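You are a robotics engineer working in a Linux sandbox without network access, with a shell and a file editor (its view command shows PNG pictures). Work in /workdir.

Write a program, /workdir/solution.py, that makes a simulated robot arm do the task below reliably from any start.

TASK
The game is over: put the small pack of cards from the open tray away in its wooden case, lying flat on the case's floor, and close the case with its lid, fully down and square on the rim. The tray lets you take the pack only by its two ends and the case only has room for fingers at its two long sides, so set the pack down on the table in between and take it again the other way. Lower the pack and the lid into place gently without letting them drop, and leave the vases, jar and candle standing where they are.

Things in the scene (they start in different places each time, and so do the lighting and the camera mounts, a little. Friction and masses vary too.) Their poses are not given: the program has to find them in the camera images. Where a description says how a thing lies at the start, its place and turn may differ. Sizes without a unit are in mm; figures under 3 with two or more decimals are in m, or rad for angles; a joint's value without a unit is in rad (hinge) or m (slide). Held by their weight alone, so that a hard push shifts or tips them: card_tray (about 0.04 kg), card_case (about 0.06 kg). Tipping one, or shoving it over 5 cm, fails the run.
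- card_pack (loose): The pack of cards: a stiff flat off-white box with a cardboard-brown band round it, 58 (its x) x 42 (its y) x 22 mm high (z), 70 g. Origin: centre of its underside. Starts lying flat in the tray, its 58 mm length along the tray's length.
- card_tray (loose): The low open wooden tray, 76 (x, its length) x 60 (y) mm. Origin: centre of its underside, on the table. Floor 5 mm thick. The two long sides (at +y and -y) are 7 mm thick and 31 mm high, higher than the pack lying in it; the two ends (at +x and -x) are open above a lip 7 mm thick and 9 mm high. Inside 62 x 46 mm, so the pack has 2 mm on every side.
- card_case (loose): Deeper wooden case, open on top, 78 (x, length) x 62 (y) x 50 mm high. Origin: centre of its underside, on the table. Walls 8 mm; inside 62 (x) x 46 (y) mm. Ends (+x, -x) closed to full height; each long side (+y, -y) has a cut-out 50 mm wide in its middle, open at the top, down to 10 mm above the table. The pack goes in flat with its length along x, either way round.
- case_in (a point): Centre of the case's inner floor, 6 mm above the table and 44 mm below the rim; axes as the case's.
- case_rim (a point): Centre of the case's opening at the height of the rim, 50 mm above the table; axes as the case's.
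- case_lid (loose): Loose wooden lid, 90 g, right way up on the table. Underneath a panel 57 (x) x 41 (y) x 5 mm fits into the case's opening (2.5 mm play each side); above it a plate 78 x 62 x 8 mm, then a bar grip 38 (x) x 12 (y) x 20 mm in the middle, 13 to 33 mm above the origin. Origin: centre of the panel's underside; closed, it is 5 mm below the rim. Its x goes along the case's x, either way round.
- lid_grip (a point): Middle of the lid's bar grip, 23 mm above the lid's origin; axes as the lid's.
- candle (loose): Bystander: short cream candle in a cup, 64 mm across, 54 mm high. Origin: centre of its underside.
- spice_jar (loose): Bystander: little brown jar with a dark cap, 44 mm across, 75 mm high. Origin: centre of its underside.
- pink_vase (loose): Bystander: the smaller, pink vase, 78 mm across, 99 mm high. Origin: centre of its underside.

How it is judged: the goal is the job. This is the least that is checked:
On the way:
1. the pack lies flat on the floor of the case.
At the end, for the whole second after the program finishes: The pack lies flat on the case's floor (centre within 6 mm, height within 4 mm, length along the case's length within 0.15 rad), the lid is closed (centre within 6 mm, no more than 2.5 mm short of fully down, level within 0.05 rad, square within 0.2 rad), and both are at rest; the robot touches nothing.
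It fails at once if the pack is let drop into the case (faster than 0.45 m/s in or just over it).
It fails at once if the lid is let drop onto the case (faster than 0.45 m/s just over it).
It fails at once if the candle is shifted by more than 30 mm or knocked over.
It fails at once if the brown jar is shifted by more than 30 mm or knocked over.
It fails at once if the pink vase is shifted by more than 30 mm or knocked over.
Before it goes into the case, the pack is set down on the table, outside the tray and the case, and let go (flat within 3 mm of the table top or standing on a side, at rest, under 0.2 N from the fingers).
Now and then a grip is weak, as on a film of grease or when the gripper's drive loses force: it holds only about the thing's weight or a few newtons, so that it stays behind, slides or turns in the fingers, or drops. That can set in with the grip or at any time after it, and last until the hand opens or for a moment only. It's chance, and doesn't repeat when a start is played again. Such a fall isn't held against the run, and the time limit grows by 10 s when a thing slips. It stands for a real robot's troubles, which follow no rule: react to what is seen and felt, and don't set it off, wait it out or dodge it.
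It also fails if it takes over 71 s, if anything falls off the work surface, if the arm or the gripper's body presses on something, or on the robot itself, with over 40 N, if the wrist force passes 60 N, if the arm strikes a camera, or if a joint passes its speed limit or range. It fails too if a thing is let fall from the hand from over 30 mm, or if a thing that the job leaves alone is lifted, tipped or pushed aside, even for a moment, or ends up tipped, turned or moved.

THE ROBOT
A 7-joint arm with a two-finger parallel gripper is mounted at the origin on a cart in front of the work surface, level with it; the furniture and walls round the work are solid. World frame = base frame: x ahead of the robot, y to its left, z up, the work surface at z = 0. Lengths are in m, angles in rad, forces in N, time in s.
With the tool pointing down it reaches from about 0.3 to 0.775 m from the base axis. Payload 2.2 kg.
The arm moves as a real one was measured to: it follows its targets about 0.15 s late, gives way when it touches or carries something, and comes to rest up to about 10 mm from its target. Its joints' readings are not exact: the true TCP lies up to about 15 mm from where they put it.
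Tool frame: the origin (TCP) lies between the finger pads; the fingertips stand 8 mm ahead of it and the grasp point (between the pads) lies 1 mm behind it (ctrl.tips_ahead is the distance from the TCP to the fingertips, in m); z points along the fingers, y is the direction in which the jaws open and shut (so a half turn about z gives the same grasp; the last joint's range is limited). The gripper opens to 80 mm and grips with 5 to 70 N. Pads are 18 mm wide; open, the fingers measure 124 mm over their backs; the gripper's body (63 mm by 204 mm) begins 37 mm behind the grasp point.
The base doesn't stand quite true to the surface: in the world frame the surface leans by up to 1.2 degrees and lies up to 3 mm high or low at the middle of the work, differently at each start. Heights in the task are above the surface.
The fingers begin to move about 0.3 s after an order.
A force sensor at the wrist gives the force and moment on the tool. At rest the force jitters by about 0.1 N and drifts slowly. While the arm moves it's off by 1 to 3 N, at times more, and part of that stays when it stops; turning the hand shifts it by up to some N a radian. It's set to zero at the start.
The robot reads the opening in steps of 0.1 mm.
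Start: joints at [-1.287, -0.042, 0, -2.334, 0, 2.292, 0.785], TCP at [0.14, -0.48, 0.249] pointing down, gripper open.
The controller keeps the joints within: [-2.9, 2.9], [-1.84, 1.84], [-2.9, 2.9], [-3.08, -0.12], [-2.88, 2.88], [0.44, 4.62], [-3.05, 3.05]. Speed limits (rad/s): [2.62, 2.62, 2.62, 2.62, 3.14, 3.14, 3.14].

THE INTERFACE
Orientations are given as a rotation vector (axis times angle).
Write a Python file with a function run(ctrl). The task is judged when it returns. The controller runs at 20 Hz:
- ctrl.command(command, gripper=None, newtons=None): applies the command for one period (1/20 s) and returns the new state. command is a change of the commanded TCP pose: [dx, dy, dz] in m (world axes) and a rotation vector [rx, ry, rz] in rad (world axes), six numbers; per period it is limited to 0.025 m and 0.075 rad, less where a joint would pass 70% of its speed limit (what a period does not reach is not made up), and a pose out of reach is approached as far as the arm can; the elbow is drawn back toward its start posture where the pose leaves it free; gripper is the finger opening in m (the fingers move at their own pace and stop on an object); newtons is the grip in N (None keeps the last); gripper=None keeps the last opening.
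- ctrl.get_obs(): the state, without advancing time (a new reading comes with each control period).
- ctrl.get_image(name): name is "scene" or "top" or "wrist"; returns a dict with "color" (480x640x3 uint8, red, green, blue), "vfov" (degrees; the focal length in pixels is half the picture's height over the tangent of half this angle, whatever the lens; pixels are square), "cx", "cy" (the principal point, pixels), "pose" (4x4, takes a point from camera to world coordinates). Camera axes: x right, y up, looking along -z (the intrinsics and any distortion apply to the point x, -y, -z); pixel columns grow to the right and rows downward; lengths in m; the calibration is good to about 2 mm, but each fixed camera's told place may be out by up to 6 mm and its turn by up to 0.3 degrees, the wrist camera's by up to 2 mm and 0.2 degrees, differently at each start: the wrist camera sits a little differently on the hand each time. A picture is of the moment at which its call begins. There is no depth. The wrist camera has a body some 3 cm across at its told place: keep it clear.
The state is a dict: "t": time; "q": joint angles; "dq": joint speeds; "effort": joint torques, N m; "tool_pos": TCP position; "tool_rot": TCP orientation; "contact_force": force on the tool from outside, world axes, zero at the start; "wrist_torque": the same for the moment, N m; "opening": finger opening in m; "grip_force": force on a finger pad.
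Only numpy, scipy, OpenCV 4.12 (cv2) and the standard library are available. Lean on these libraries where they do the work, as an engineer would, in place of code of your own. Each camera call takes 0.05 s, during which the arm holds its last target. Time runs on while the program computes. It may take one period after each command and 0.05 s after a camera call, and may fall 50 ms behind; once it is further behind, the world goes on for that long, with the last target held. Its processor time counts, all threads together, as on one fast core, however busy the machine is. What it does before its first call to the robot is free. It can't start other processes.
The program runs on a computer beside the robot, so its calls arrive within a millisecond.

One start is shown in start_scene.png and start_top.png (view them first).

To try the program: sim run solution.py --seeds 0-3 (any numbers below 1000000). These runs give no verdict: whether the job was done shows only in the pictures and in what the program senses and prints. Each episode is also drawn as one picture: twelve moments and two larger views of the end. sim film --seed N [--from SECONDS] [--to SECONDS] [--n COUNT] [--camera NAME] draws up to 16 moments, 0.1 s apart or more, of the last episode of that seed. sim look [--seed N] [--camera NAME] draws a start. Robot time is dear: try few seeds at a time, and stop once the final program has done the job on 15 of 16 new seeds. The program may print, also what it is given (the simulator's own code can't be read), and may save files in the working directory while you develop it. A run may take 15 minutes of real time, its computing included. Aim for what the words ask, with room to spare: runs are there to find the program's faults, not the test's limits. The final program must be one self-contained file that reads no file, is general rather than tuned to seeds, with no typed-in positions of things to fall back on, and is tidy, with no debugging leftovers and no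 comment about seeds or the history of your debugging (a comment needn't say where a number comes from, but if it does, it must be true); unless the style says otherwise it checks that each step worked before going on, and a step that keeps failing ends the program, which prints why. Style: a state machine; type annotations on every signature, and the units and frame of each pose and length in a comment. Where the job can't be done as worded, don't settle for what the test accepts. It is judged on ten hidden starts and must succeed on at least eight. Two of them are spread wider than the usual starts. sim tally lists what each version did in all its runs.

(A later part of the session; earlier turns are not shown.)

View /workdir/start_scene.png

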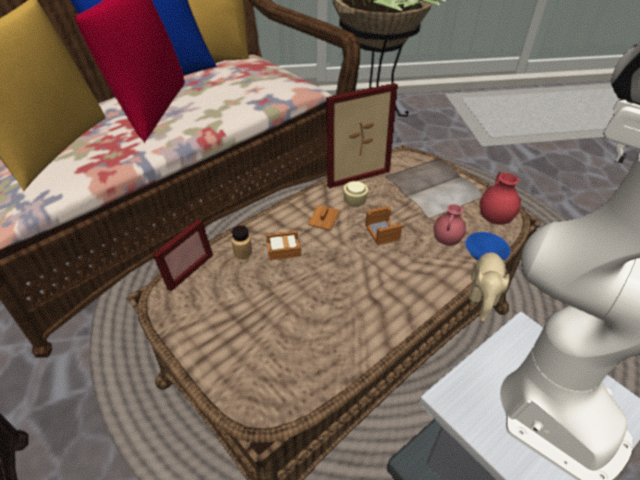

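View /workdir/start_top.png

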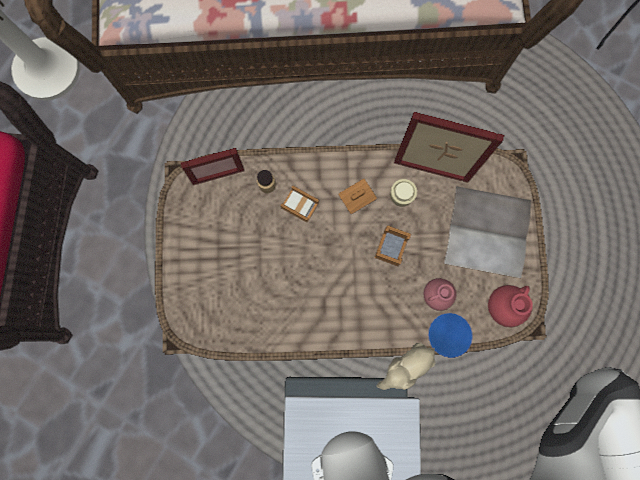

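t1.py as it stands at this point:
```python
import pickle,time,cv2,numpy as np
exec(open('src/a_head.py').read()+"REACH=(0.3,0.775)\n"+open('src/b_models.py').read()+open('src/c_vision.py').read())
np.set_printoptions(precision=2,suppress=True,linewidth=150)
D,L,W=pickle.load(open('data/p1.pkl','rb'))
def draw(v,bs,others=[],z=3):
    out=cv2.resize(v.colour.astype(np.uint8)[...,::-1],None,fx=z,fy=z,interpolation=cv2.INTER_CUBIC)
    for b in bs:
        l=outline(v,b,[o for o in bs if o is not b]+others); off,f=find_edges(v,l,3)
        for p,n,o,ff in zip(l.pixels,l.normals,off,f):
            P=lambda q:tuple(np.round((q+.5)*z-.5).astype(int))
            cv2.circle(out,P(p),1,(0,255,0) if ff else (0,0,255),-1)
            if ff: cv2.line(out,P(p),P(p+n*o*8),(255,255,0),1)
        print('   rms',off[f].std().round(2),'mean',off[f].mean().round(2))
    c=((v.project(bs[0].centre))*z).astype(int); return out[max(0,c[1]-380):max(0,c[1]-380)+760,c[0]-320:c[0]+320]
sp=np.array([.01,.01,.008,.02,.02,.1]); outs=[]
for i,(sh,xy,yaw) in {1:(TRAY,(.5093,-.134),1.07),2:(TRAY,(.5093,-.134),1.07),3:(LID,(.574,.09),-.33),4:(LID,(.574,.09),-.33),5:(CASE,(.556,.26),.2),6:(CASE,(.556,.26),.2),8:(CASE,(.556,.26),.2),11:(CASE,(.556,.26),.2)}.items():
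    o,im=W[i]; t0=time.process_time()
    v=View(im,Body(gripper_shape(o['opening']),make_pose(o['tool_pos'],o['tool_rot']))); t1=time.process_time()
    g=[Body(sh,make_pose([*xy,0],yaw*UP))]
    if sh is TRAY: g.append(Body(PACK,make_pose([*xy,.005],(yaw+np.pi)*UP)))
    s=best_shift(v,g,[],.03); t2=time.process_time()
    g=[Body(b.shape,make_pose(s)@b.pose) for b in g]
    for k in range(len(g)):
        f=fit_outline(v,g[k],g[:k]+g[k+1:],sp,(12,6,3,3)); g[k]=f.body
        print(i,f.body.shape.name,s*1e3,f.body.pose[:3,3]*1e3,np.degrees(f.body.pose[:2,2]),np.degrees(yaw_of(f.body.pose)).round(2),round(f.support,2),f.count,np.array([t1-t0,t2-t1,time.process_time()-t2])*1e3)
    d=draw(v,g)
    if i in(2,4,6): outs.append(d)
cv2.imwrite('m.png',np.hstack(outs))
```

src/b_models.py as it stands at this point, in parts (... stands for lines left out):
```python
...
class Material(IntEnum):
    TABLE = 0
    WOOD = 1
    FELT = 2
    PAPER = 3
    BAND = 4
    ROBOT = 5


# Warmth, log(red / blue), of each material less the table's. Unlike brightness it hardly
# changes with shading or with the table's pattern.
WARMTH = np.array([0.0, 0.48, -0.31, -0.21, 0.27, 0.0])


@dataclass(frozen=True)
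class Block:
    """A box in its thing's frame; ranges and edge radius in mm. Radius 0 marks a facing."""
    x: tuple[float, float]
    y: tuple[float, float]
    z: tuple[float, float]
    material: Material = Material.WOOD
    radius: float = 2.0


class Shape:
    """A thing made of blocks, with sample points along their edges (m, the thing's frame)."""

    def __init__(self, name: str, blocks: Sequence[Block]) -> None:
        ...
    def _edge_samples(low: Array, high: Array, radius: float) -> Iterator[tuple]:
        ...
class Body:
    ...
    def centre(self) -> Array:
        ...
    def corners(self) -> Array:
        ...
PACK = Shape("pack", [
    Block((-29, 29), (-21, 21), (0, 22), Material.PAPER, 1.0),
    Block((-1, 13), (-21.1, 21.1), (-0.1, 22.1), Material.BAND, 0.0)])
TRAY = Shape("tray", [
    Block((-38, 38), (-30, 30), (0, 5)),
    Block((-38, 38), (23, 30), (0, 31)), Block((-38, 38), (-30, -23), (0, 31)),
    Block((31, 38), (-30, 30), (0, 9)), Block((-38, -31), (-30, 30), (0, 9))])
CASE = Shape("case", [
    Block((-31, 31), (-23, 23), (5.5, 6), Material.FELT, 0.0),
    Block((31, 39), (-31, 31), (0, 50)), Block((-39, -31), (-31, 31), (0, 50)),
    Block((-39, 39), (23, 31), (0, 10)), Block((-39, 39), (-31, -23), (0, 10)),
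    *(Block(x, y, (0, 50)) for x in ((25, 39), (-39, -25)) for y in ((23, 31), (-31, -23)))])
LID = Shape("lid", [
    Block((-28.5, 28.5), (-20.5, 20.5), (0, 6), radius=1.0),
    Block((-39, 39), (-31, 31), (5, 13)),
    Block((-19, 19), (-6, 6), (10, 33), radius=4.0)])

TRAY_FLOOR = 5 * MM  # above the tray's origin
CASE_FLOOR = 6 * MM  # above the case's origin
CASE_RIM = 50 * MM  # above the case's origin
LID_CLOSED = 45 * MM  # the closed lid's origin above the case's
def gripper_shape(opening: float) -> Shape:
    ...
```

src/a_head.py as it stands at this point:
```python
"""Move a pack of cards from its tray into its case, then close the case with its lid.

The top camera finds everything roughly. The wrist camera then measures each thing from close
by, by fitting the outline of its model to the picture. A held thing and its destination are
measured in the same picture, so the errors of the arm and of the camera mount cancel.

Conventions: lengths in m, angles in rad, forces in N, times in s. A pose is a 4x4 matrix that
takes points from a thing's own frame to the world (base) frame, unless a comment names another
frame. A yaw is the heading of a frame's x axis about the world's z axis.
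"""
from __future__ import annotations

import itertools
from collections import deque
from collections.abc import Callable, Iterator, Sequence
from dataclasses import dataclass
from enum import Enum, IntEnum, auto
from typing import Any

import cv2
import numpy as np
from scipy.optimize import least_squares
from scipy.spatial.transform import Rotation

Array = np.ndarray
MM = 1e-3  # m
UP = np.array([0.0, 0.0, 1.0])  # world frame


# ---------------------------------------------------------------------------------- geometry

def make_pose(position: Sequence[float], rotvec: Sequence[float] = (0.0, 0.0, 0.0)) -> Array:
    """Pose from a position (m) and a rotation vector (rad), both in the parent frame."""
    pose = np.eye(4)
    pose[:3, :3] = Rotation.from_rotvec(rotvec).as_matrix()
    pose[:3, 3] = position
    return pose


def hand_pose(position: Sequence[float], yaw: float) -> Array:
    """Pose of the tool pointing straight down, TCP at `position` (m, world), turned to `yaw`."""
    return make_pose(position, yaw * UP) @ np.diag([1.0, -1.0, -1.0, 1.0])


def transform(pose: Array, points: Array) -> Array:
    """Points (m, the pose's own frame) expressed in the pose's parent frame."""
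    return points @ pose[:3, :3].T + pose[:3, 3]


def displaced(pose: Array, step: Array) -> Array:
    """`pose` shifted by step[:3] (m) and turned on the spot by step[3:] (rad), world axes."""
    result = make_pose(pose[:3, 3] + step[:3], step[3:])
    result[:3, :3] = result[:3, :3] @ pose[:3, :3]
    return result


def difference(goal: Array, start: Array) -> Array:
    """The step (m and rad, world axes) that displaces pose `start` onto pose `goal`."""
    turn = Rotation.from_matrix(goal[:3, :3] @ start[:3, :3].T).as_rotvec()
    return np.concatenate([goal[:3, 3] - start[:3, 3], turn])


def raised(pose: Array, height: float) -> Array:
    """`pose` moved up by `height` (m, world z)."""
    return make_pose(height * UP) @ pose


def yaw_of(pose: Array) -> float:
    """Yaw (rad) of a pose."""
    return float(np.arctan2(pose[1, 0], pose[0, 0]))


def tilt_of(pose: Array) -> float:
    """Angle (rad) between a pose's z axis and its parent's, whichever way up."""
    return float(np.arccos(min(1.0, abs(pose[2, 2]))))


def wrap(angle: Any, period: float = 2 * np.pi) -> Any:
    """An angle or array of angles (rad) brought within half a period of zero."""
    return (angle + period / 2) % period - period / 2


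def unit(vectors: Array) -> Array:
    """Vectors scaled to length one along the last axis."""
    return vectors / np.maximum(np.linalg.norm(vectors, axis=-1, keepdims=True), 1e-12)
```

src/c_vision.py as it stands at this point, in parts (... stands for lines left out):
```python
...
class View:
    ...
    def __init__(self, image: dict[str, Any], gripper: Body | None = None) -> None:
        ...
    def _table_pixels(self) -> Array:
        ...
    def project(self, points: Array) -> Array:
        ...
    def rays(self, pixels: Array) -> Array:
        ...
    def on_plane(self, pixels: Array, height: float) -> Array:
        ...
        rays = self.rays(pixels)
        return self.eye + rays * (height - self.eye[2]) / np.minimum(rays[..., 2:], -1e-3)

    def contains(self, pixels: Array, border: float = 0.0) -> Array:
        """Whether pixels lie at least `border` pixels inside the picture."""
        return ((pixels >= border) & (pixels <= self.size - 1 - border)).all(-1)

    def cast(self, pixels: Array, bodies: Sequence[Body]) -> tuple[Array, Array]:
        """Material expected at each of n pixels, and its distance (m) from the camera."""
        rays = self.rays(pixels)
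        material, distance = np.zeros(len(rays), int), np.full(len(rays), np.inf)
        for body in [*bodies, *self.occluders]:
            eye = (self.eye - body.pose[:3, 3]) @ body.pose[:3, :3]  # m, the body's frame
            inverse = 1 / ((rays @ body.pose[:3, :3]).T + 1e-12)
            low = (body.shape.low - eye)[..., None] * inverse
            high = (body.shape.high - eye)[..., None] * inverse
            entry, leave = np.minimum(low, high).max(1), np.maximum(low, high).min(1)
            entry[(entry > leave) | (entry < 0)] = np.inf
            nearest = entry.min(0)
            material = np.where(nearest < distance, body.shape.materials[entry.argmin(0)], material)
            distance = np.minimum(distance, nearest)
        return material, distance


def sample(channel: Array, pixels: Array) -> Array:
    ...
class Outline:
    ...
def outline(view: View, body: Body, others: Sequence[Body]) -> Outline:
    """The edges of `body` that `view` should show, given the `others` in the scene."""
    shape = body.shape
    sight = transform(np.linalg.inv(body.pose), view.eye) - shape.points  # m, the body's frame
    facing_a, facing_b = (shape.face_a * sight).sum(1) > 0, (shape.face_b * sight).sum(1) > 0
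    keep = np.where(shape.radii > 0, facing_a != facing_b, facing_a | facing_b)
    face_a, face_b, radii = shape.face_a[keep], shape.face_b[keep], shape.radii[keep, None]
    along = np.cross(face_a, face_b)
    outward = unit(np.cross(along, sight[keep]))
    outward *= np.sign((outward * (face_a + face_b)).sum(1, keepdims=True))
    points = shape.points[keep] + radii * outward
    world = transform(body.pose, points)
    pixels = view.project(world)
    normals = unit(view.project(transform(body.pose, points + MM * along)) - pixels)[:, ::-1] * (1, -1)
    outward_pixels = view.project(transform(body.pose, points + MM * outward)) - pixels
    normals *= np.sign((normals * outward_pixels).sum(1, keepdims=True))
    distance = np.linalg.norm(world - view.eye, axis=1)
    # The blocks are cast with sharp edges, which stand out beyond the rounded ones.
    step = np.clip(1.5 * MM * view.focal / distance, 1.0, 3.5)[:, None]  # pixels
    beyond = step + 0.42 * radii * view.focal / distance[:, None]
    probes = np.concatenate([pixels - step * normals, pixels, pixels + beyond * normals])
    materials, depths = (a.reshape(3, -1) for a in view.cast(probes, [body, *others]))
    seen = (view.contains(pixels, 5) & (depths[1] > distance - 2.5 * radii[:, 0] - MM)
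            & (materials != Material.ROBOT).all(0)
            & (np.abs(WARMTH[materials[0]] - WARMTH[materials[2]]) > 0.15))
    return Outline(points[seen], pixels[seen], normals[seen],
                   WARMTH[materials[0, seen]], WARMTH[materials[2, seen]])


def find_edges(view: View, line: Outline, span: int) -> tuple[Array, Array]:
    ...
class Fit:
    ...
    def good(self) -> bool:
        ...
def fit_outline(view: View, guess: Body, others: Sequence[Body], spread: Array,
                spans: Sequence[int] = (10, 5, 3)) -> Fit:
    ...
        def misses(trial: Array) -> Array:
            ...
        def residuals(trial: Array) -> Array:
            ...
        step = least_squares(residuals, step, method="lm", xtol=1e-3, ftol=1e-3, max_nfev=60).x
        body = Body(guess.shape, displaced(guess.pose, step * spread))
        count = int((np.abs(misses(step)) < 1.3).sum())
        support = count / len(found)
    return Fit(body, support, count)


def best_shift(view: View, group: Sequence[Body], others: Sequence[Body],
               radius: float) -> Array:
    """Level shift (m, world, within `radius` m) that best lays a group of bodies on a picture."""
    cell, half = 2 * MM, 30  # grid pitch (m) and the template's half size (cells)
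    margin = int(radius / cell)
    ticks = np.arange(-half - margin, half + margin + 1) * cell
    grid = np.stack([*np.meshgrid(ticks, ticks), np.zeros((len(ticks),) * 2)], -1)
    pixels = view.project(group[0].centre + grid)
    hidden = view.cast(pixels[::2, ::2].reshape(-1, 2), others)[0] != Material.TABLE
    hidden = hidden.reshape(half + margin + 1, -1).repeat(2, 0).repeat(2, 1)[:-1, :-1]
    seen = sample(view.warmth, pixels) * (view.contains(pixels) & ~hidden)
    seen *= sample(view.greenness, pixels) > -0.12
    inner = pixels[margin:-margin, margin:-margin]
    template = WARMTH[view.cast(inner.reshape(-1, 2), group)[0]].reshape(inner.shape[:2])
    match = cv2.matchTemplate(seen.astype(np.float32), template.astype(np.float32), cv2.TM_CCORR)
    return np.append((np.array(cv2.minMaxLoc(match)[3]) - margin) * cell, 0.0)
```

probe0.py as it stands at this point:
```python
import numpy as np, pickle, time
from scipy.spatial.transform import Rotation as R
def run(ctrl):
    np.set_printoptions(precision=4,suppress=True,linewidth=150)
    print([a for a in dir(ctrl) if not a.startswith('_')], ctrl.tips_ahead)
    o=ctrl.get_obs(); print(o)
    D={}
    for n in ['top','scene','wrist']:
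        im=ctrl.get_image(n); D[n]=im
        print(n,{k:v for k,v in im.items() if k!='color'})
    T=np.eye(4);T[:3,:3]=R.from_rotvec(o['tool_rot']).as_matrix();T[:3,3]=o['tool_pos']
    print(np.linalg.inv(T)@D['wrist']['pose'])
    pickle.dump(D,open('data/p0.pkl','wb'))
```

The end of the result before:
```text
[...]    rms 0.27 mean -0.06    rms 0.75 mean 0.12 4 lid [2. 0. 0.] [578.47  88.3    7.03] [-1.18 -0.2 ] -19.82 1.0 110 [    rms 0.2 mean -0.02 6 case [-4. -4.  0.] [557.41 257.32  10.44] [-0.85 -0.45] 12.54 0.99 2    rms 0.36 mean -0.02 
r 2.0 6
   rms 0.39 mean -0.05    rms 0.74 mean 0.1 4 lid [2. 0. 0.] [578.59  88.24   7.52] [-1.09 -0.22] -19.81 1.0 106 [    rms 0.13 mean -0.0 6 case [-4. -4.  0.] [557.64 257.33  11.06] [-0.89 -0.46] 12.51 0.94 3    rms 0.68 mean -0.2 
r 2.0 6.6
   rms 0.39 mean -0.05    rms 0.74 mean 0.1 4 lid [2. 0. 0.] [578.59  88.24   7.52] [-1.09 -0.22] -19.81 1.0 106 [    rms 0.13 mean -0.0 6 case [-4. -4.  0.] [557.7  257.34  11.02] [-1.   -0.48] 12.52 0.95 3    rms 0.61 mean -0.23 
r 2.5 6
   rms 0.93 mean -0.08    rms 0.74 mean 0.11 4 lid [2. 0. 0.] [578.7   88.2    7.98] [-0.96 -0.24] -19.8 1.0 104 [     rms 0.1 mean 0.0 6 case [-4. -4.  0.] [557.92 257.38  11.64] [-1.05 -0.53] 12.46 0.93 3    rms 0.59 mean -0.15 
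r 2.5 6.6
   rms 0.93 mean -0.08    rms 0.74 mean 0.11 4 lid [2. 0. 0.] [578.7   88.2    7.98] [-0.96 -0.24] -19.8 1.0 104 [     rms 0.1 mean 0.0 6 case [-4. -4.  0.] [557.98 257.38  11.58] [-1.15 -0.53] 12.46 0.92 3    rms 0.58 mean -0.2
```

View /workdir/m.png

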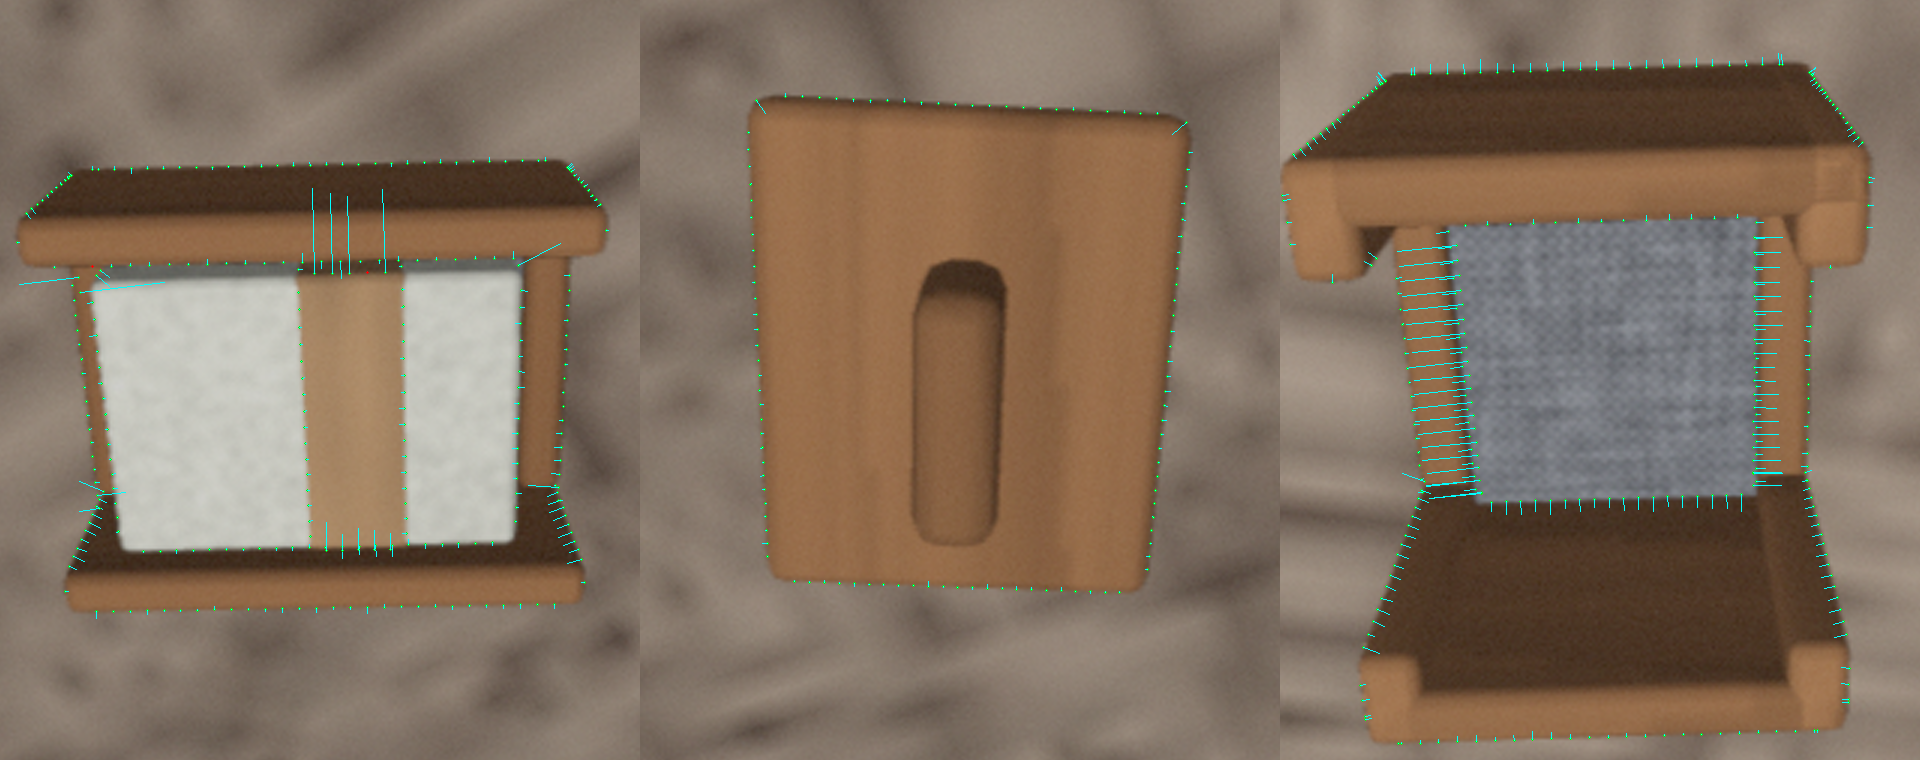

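```bash
cd /workdir; python3 - <<'E'
s=open('src/b_models.py').read()
s=s.replace("radius: float = 2.0","radius: float = 1.5").replace("(5.5, 6)","(5.5, 6.3)").replace("Block((-39, 39), (-31, 31), (5, 13)),","Block((-39, 39), (-31, 31), (5, 13), radius=2.5),")
open('src/b_models.py','w').write(s)
s=open('src/a_head.py').read()
s=s.replace('''# world frame

''','''# world frame
REACH = (0.30, 0.775)  # m from the base axis, tool pointing down

''',1)
open('src/a_head.py','w').write(s)
s=open('src/c_vision.py').read()
s=s.replace('''            & (np.abs(WARMTH[materials[0]] - WARMTH[materials[2]]) > 0.15))
''','''            & (COLOUR_CLASS[materials[0]] != COLOUR_CLASS[materials[2]])
            & (np.abs(WARMTH[materials[0]] - WARMTH[materials[2]]) > 0.15))
''')
a=s.index("def best_shift")
s=s[:a]+'''def ramp(values: Array, zero: float, one: float) -> Array:
    """A soft threshold: 0 at `zero` and 1 at `one`."""
    return np.clip((values - zero) / (one - zero), 0, 1).astype(np.float32)


def level_grid(centre: Array, cells: int, pitch: float) -> Array:
    """Points (m, world) of a level square grid reaching `cells` steps of `pitch` (m) each way."""
    ticks = np.arange(-cells, cells + 1) * pitch
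    return centre + np.stack([*np.meshgrid(ticks, ticks), np.zeros((len(ticks),) * 2)], -1)


def search(view: View, group: Sequence[Body], others: Sequence[Body], radius: float,
           turns: Sequence[float] = (0.0,), pitch: float = 2 * MM) -> tuple[list[Body], float]:
    """Slide a group of bodies up to `radius` (m) and turn it by `turns` (rad) to match a picture.

    Returns the group where its colours match best, and a score that is 1 for a perfect match.
    """
    centre = group[0].centre
    half, margin = round(60 * MM / pitch), round(radius / pitch)  # cells
    grid = level_grid(centre, half + margin, pitch)
    pixels = view.project(grid)
    warmth, greenness, brightness = (
        sample(channel, pixels) for channel in (view.warmth, view.greenness, view.brightness))
    cool, bright = ramp(warmth, -0.06, -0.15), ramp(brightness, 0.05, 0.25)
    seen = np.dstack([ramp(warmth, 0.1, 0.3) * ramp(greenness, -0.14, -0.08),
                      cool * (1 - bright), cool * bright])
    seen[~view.contains(pixels)] = 0
    if others or view.occluders:
        hidden = view.cast(pixels[::2, ::2].reshape(-1, 2), others)[0] != Material.TABLE
        seen[hidden.reshape(half + margin + 1, -1).repeat(2, 0).repeat(2, 1)[:-1, :-1]] = 0
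    radii = np.linalg.norm(grid[half:-half, half:-half, :2], axis=-1)
    out_of_reach = (radii < REACH[0] - 0.05) | (radii > REACH[1] + 0.05)
    inner = pixels[margin:-margin, margin:-margin]
    border = np.ones((2 * round(8 * MM / pitch) + 1,) * 2, np.uint8)
    best, best_score = list(group), -np.inf
    for turn in turns:
        spin = make_pose(centre, turn * UP) @ make_pose(-centre)
        turned = [Body(body.shape, spin @ body.pose) for body in group]
        material = view.cast(inner.reshape(-1, 2), turned, occlude=False)[0]
        classes = COLOUR_CLASS[material].reshape(inner.shape[:2])
        region = cv2.dilate((classes > 0).astype(np.uint8), border)
        template = np.dstack([np.where(classes == k, 1, -0.7) * region for k in (1, 2, 3)])
        match = cv2.matchTemplate(seen, template.astype(np.float32), cv2.TM_CCORR)
        match[out_of_reach] = -np.inf
        _, peak, _, place = cv2.minMaxLoc(match)
        score = peak / max(np.count_nonzero(classes), 1)
        if score > best_score:
            shift = make_pose([*(np.array(place) - margin) * pitch, 0.0])
            best, best_score = [Body(body.shape, shift @ body.pose) for body in turned], score
    return best, best_score


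'''
s=s.replace('''def cast(self, pixels: Array, bodies: Sequence[Body]) -> tuple[Array, Array]:''','''def cast(self, pixels: Array, bodies: Sequence[Body],
             occlude: bool = True) -> tuple[Array, Array]:''').replace("for body in [*bodies, *self.occluders]:","for body in [*bodies, *self.occluders] if occlude else bodies:")
open('src/c_vision.py','w').write(s)
s=open('src/b_models.py').read()
s=s.replace('''0.27, 0.0])
''','''0.27, 0.0])
COLOUR_CLASS = np.array([0, 1, 2, 3, 1, 0])  # of each material: none, brown, grey or white
''')
open('src/b_models.py','w').write(s)
E
cat > src/d_scene.py <<'E'
# ------------------------------------------------------------------------ survey and clearance

WORK_CENTRE = np.array([sum(REACH) / 2, 0.0, 0.0])  # m, world: the middle of the reach ahead
WORK_RADIUS = 0.42  # m searched around it
HALF_TURN = np.radians(np.arange(0, 180, 15))

# Standard deviations of a guessed pose: shifts (m) and turns (rad), world axes.
ON_TABLE = np.array([8 * MM, 8 * MM, 0.1 * MM, 0.001, 0.001, 0.15])
ROUGH = np.array([8 * MM, 8 * MM, 8 * MM, 0.02, 0.02, 0.1])
LOOSE = np.array([8 * MM, 8 * MM, 8 * MM, 0.25, 0.25, 0.25])


def locate(view: View, group: Sequence[Body], others: Sequence[Body]) -> tuple[list[Body], float]:
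    """Find a group anywhere in the work area of a fixed camera's picture; also gives a score."""
    group, _ = search(view, group, others, WORK_RADIUS, HALF_TURN, 4 * MM)
    group, score = search(view, group, others, 0.02, np.radians(np.arange(-16, 17, 4)))
    fit = fit_outline(view, group[0], [*group[1:], *others], ON_TABLE, (3, 3))
    correction = fit.body.pose @ np.linalg.inv(group[0].pose)
    return [Body(body.shape, correction @ body.pose) for body in group], score


def find_disc(view: View, likeness: Array, radius: float, height: float) -> Array:
    """Centre (m, world x and y) of the disc of `radius` (m), at z = `height` (m), in a mask."""
    pitch = 2.5 * MM
    grid = level_grid(WORK_CENTRE + height * UP, round(WORK_RADIUS / pitch), pitch)
    rings = np.linalg.norm(level_grid(np.zeros(3), round(1.4 * radius / pitch), pitch), axis=-1)
    template = np.select([rings < radius, rings < 1.4 * radius], [1.0, -1.0])
    match = cv2.filter2D(sample(likeness, view.project(grid)), -1, template)
    match[np.linalg.norm(grid[..., :2], axis=-1) > REACH[1]] = -np.inf
    match[grid[..., 0] < REACH[0] + 0.03] = -np.inf
    return grid[np.unravel_index(match.argmax(), match.shape)][:2]


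def find_bystanders(view: View) -> Array:
    """Everything else that stands on the table, as upright cylinders: x, y, radius, top (m)."""
    cream = ramp(view.brightness, 0.1, 0.3) * ramp(view.greenness, 0.0, 0.025) \
        * ramp(view.warmth, 0.1, 0.0)
    dark = ramp(view.brightness, -0.4, -0.65) * ramp(view.warmth, 0.15, 0.05) \
        * ramp(view.greenness, -0.25, -0.18)
    red = ramp(view.greenness, -0.1, -0.16) * ramp(view.warmth, -0.25, -0.15)
    candle = find_disc(view, cream, 0.032, 0.05)
    jar = find_disc(view, dark, 0.020, 0.072)
    vase = find_disc(view, red, 0.039, 0.035)
    cylinders = [(*candle, 0.032, 0.054), (*jar, 0.022, 0.075),
                 (*vase, 0.039, 0.05), (*vase, 0.032, 0.065), (*vase, 0.022, 0.099)]
    # The other red things, picture frames and the big vase, are taken to be tall.
    mask = cv2.morphologyEx((red > 0.5).astype(np.uint8), cv2.MORPH_OPEN, np.ones((3, 3)))
    for contour in cv2.findContours(mask, cv2.RETR_EXTERNAL, cv2.CHAIN_APPROX_NONE)[0]:
        for x, y, _ in view.on_plane(contour[::5, 0], 0.02):
            apart = min(np.hypot(x - vase[0], y - vase[1]) - 0.055,
                        np.hypot(x - jar[0], y - jar[1]) - 0.03)
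            if apart > 0 and REACH[0] < x and np.hypot(x, y) < REACH[1] + 0.1 and len(contour) > 30:
                cylinders.append((x, y, 0.005, 0.2))
    return np.array(cylinders)


def bare_table(view: View) -> Array:
    """For each pixel, the distance (pixels) to the nearest thing that is not bare table top."""
    smooth = [cv2.blur(channel, (3, 3)) for channel in (view.warmth, view.greenness, view.brightness)]
    bare = (np.abs(smooth[0]) < 0.1) & (np.abs(smooth[1]) < 0.045) & (np.abs(smooth[2]) < 0.6)
    covered = cv2.morphologyEx((~bare).astype(np.uint8), cv2.MORPH_OPEN, np.ones((3, 3)))
    return cv2.distanceTransform(1 - covered, cv2.DIST_L2, 5)


def as_cylinders(body: Body) -> Array:
    """Upright cylinders (x, y, radius, top; m, world) that cover a body."""
    top = np.ptp(body.corners[:, 2])
    size = body.shape.high.max(0) - body.shape.low.min(0)
    spots = body.shape.centre + size / 4 * [(1, 1, 0), (1, -1, 0), (-1, 1, 0), (-1, -1, 0)]
    return np.array([(x, y, np.hypot(*size[:2]) / 4, top) for x, y, _ in transform(body.pose, spots)])


# The hand seen from below, tool frame, m: centre x and y, half sizes, underside above the TCP.
HAND_PARTS = np.array([
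    (0.0, 0.0, 0.011, 0.060, -0.008),  # fingers, open
    (0.0, 0.0, 0.022, 0.103, 0.038),  # ends of the gripper's body
    (0.0, 0.0, 0.032, 0.070, 0.040),  # its middle
    (0.069, 0.009, 0.018, 0.018, 0.065),  # wrist camera
    (0.0, 0.0, 0.055, 0.055, 0.100)])  # wrist


def gaps(places: Array, cylinders: Array, parts: Array = HAND_PARTS) -> tuple[Array, Array]:
    """Level and upright gaps (m) from each hand part to each cylinder: [place, part, cylinder].

    A place is the TCP's x and y (m, world), its height above the table (m) and the tool's yaw.
    """
    x, y, height, yaw = (places[:, k, None, None] for k in range(4))
    dx, dy = cylinders[:, 0] - x, cylinders[:, 1] - y
    along = np.abs(dx * np.cos(yaw) + dy * np.sin(yaw) - parts[:, 0:1]) - parts[:, 2:3]
    across = np.abs(dx * np.sin(yaw) - dy * np.cos(yaw) - parts[:, 1:2]) - parts[:, 3:4]
    level = (np.hypot(np.maximum(along, 0), np.maximum(across, 0))
             + np.minimum(np.maximum(along, across), 0) - cylinders[:, 2])
    return level, height + parts[:, 4:5] - cylinders[:, 3]


def crowding(places: Array, cylinders: Array) -> Array:
    """For each place, a cost that is 0 with 25 mm of room, 1 on touching and more beyond."""
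    level, upright = gaps(places, cylinders)
    room = np.maximum(level, 2 * upright).min(2)
    return ((np.maximum(0.025 - room, 0) / 0.025) ** 2).sum(1)


E
cat > t2.py <<'E'
import pickle,time,cv2,glob,numpy as np
exec(''.join(open(f).read() for f in sorted(glob.glob('src/[a-d]_*.py'))))
np.set_printoptions(precision=2,suppress=True,linewidth=150)
D0=pickle.load(open('data/p0.pkl','rb'))['top']
items=[('s',pickle.load(open(f,'rb'))['top']) for f in sorted(glob.glob('data/s_*'))]
items+=[(i-3,dict(D0,color=cv2.imread(f'pics/look_{i}.png')[...,::-1])) for i in range(15,63)]
outs=[]
for n,im in items:
    t0=time.process_time(); v=View(im)
    c=make_pose(WORK_CENTRE)
    (tray,pack),s1=locate(v,[Body(TRAY,c),Body(PACK,raised(c,.005))],[])
    (case,),s2=locate(v,[Body(CASE,c)],[])
    (lid,),s3=locate(v,[Body(LID,c)],[])
    cyl=find_bystanders(v); bt=bare_table(v)
    t=time.process_time()-t0
    def cl(b,h,offs):
        P=np.array([[*b.pose[:2,3],h,yaw_of(b.pose)+o] for o in offs]); l,u=gaps(P,cyl); return (np.maximum(l,u).min((1,2))*1e3).round()
    print(n,np.array([s1,s2,s3,t]),cl(tray,.023,[np.pi/2,-np.pi/2]),cl(case,.024,[0,np.pi]),cl(lid,.027,np.arange(4)*np.pi/2),len(cyl), np.array([np.linalg.norm(b.pose[:2,3]) for b in (tray,case,lid)]))
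    o=np.ascontiguousarray(im['color'][...,::-1]).copy()
    o[bt>26]=o[bt>26]*[.8,1,.8]
    for b in (tray,case,lid):
        for p in outline(v,b,[]).pixels: cv2.circle(o,tuple(p.round().astype(int)),0,{'tray':(255,0,0),'case':(0,255,0),'lid':(0,255,255)}[b.shape.name],-1)
    for x,y,r,h in cyl: cv2.circle(o,tuple(v.project(np.array([x,y,h if h<.15 else .02])).round().astype(int)),int(r*420),(255,255,0),1)
    cv2.putText(o,str(n),(160,370),0,.7,(255,255,255),2)
    outs.append(o[135:385,150:510])
for k,f in enumerate(['m.png','m2.png']): cv2.imwrite(f,np.vstack([np.hstack(outs[j:j+5]) for j in range(30*k,30*k+30,5)]))
E
OMP_NUM_THREADS=1 python3 t2.py
```

View /workdir/m.png

View /workdir/m2.png

```text
s [0.44 0.9  0.96 0.39] [28. 28.] [49. 18.] [-10.  17. -10.  29.] 98 [0.57 0.62 0.7 ]
s [0.48 0.77 0.95 0.39] [183. 183.] [-3. -3.] [39. 44. 39. 44.] 104 [0.48 0.44 0.59]
s [0.48 0.9  0.95 0.4 ] [70. 38.] [35. 48.] [40. 22. 52. 22.] 113 [0.52 0.52 0.65]
s [0.54 0.87 0.96 0.39] [58. 34.] [138. 123.] [35. 19. 67. 19.] 112 [0.57 0.58 0.64]
s [0.48 0.8  0.95 0.38] [91. 73.] [45. 35.] [30. 49. 30. 76.] 107 [0.53 0.52 0.67]
s [0.43 0.78 0.95 0.38] [69. 69.] [36. 20.] [29. 29. 29. 29.] 138 [0.44 0.67 0.65]
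s [0.49 0.81 0.96 0.39] [139. 108.] [35. 46.] [ 17. -10.  38. -10.] 108 [0.47 0.57 0.66]
s [0.41 0.75 0.97 0.38] [27. -5.] [50. 60.] [-10.  31. -10.  17.] 94 [0.45 0.63 0.63]
s [0.42 0.78 0.95 0.39] [11. 11.] [38. 26.] [11. 38. 11. 38.] 109 [0.42 0.64 0.66]
s [0.51 0.7  0.95 0.39] [30. 13.] [98. 98.] [ 17. -10.  39. -10.] 92 [0.64 0.44 0.71]
s [0.54 0.88 0.96 0.39] [53. 42.] [33. 65.] [17. 10. 44. 10.] 107 [0.53 0.56 0.64]
s [0.44 0.87 0.96 0.39] [188. 180.] [34. 34.] [11. 61. 11. 38.] 104 [0.51 0.47 0.61]
12 [0.44 0.85 0.94 0.4 ] [184. 177.] [32. 32.] [11. 60. 11. 38.] 110 [0.54 0.48 0.62]
13 [0.45 0.77 0.96 0.39] [79. 50.] [52. 35.] [ 2. 17.  2. 36.] 89 [0.58 0.55 0.7 ]
14 [0.52 0.89 0.96 0.38] [56. 55.] [8. 8.] [17.  0. 45.  0.] 110 [0.59 0.62 0.59]
15 [0.51 0.85 0.95 0.39] [34. 34.] [65. 36.] [33. 33. 33. 33.] 132 [0.46 0.58 0.61]
16 [0.51 0.83 0.95 0.38] [87. 87.] [29. 29.] [-5. 14. -5. 14.] 91 [0.54 0.52 0.65]
17 [0.4  0.83 0.96 0.38] [47. 34.] [14. 42.] [-10.  17. -10.  47.] 98 [0.55 0.64 0.7 ]
18 [0.45 0.86 0.95 0.39] [5. 5.] [8. 8.] [-3. -1. 23. -1.] 92 [0.58 0.61 0.7 ]
19 [0.47 0.72 0.94 0.39] [48. 16.] [53. 57.] [37. 21. 37. 21.] 122 [0.58 0.5  0.66]
20 [0.5  0.83 0.95 0.39] [187. 163.] [35. 45.] [17.  9. 52.  9.] 120 [0.48 0.49 0.67]
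21 [0.5  0.79 0.94 0.39] [84. 84.] [118.  89.] [29. 13. 48. 13.] 152 [0.44 0.54 0.65]
22 [0.49 0.87 0.94 0.38] [50. 39.] [24. 24.] [11. 38. 11. 38.] 111 [0.59 0.49 0.6 ]
23 [0.49 0.85 0.94 0.37] [7. 7.] [-5. -5.] [52. 50. 57. 50.] 108 [0.63 0.68 0.68]
24 [0.48 0.7  0.95 0.37] [44. 13.] [12. 12.] [36. 31. 36. 31.] 90 [0.61 0.51 0.57]
25 [0.43 0.74 0.93 0.37] [19. 19.] [176. 196.] [ 6. 16.  6. 16.] 134 [0.54 0.48 0.68]
26 [0.47 0.87 0.94 0.37] [46. 34.] [78. 51.] [11. 50. 11. 27.] 107 [0.5  0.59 0.69]
27 [0.46 0.78 0.93 0.38] [-13. -13.] [22. 22.] [11. 26. 11. 26.] 96 [0.71 0.53 0.67]
28 [0.52 0.88 0.95 0.39] [56. 34.] [12. 37.] [66. 15. 38. 15.] 94 [0.53 0.7  0.59]
29 [0.42 0.85 0.96 0.39] [19. 19.] [133. 157.] [52. 44. 52. 44.] 111 [0.42 0.53 0.59]
30 [0.5  0.79 0.95 0.38] [100.  83.] [164. 132.] [ 17. -10.  39. -10.] 94 [0.48 0.55 0.64]
31 [0.48 0.68 0.95 0.39] [68. 36.] [-3. -3.] [11. 40. 11. 38.] 138 [0.6  0.6  0.54]
32 [0.45 0.82 0.95 0.38] [78. 75.] [8. 8.] [-10.  17. -10.  18.] 110 [0.61 0.59 0.7 ]
33 [0.5  0.88 0.94 0.39] [-1. -1.] [38. 38.] [57. 26. 45. 26.] 112 [0.67 0.42 0.57]
34 [0.53 0.76 0.97 0.4 ] [116. 116.] [33. 33.] [12. 40. 12. 17.] 96 [0.46 0.68 0.62]
35 [0.48 0.82 0.95 0.39] [97. 65.] [34. 34.] [65. 11. 38. 11.] 137 [0.54 0.61 0.67]
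36 [0.4  0.86 0.94 0.39] [21. 21.] [144. 144.] [16. 21. 16. 21.] 147 [0.54 0.56 0.58]
37 [0.49 0.87 0.95 0.38] [30. 13.] [37. 37.] [-4. 17. -4. 26.] 112 [0.62 0.51 0.7 ]
38 [0.42 0.85 0.96 0.38] [49. 34.] [-0. -0.] [11. 41. 11. 38.] 158 [0.49 0.64 0.59]
39 [0.49 0.88 0.96 0.38] [48. 13.] [12. 12.] [72. 54. 64. 54.] 90 [0.61 0.52 0.63]
40 [0.45 0.86 0.95 0.39] [73. 41.] [-11. -11.] [11. 28. 11. 28.] 144 [0.61 0.45 0.64]
41 [0.45 0.85 0.94 0.39] [34. 34.] [-6. 20.] [11. 26. 11. 26.] 123 [0.43 0.68 0.58]
42 [0.45 0.86 0.94 0.39] [ 7. -1.] [140. 172.] [57. 11. 38. 11.] 134 [0.61 0.48 0.65]
43 [0.43 0.83 0.97 0.38] [50. 34.] [67. 41.] [68. 32. 48. 32.] 91 [0.52 0.59 0.61]
44 [0.46 0.74 0.96 0.38] [30. 33.] [25. 34.] [ 17. -10.  44. -10.] 92 [0.59 0.66 0.64]
45 [0.48 0.86 0.95 0.38] [45. 34.] [31. 49.] [11. 41. 11. 38.] 112 [0.58 0.59 0.61]
46 [0.51 0.88 0.96 0.38] [15. 15.] [ 82. 114.] [-10.  17. -10.  28.] 91 [0.65 0.53 0.66]
47 [0.5  0.89 0.98 0.38] [27. 27.] [15. 15.] [49. 33. 81. 33.] 90 [0.63 0.65 0.73]
48 [0.46 0.88 0.95 0.38] [7. 7.] [84. 84.] [-10.  12. -10.  27.] 109 [0.57 0.54 0.68]
49 [0.47 0.87 0.96 0.37] [24. 24.] [68. 86.] [ 17. -10.  34. -10.] 147 [0.58 0.53 0.66]
50 [0.48 0.83 0.95 0.37] [69. 69.] [62. 90.] [17. -8. 44. -8.] 110 [0.53 0.54 0.63]
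51 [0.52 0.89 0.97 0.38] [33. 23.] [79. 89.] [73. 32. 53. 32.] 90 [0.66 0.5  0.6 ]
52 [0.47 0.9  0.94 0.37] [38. 13.] [-2. -2.] [57. 57. 57. 57.] 100 [0.66 0.63 0.67]
53 [0.5  0.89 0.95 0.38] [154. 154.] [23. 23.] [ 5. 33.  5. 33.] 93 [0.55 0.45 0.59]
54 [0.48 0.79 0.94 0.38] [236. 215.] [16. 16.] [ 74.  56. 103.  56.] 131 [0.46 0.48 0.55]
55 [0.43 0.81 0.96 0.38] [14. 14.] [76. 76.] [-8. 52. -8. 17.] 145 [0.68 0.46 0.62]
56 [0.43 0.72 0.94 0.38] [24. 24.] [24. 55.] [15. 23. 15. 23.] 106 [0.49 0.58 0.71]
57 [0.49 0.87 0.95 0.38] [17. 17.] [57. 88.] [11. 39. 11. 38.] 106 [0.49 0.55 0.64]
58 [0.48 0.82 0.94 0.38] [116.  97.] [48. 35.] [ 71. 111.  71.  89.] 136 [0.53 0.58 0.6 ]
59 [0.46 0.86 0.95 0.39] [47. 43.] [35. 54.] [-1. 17. -1. 17.] 126 [0.66 0.5  0.64]
```

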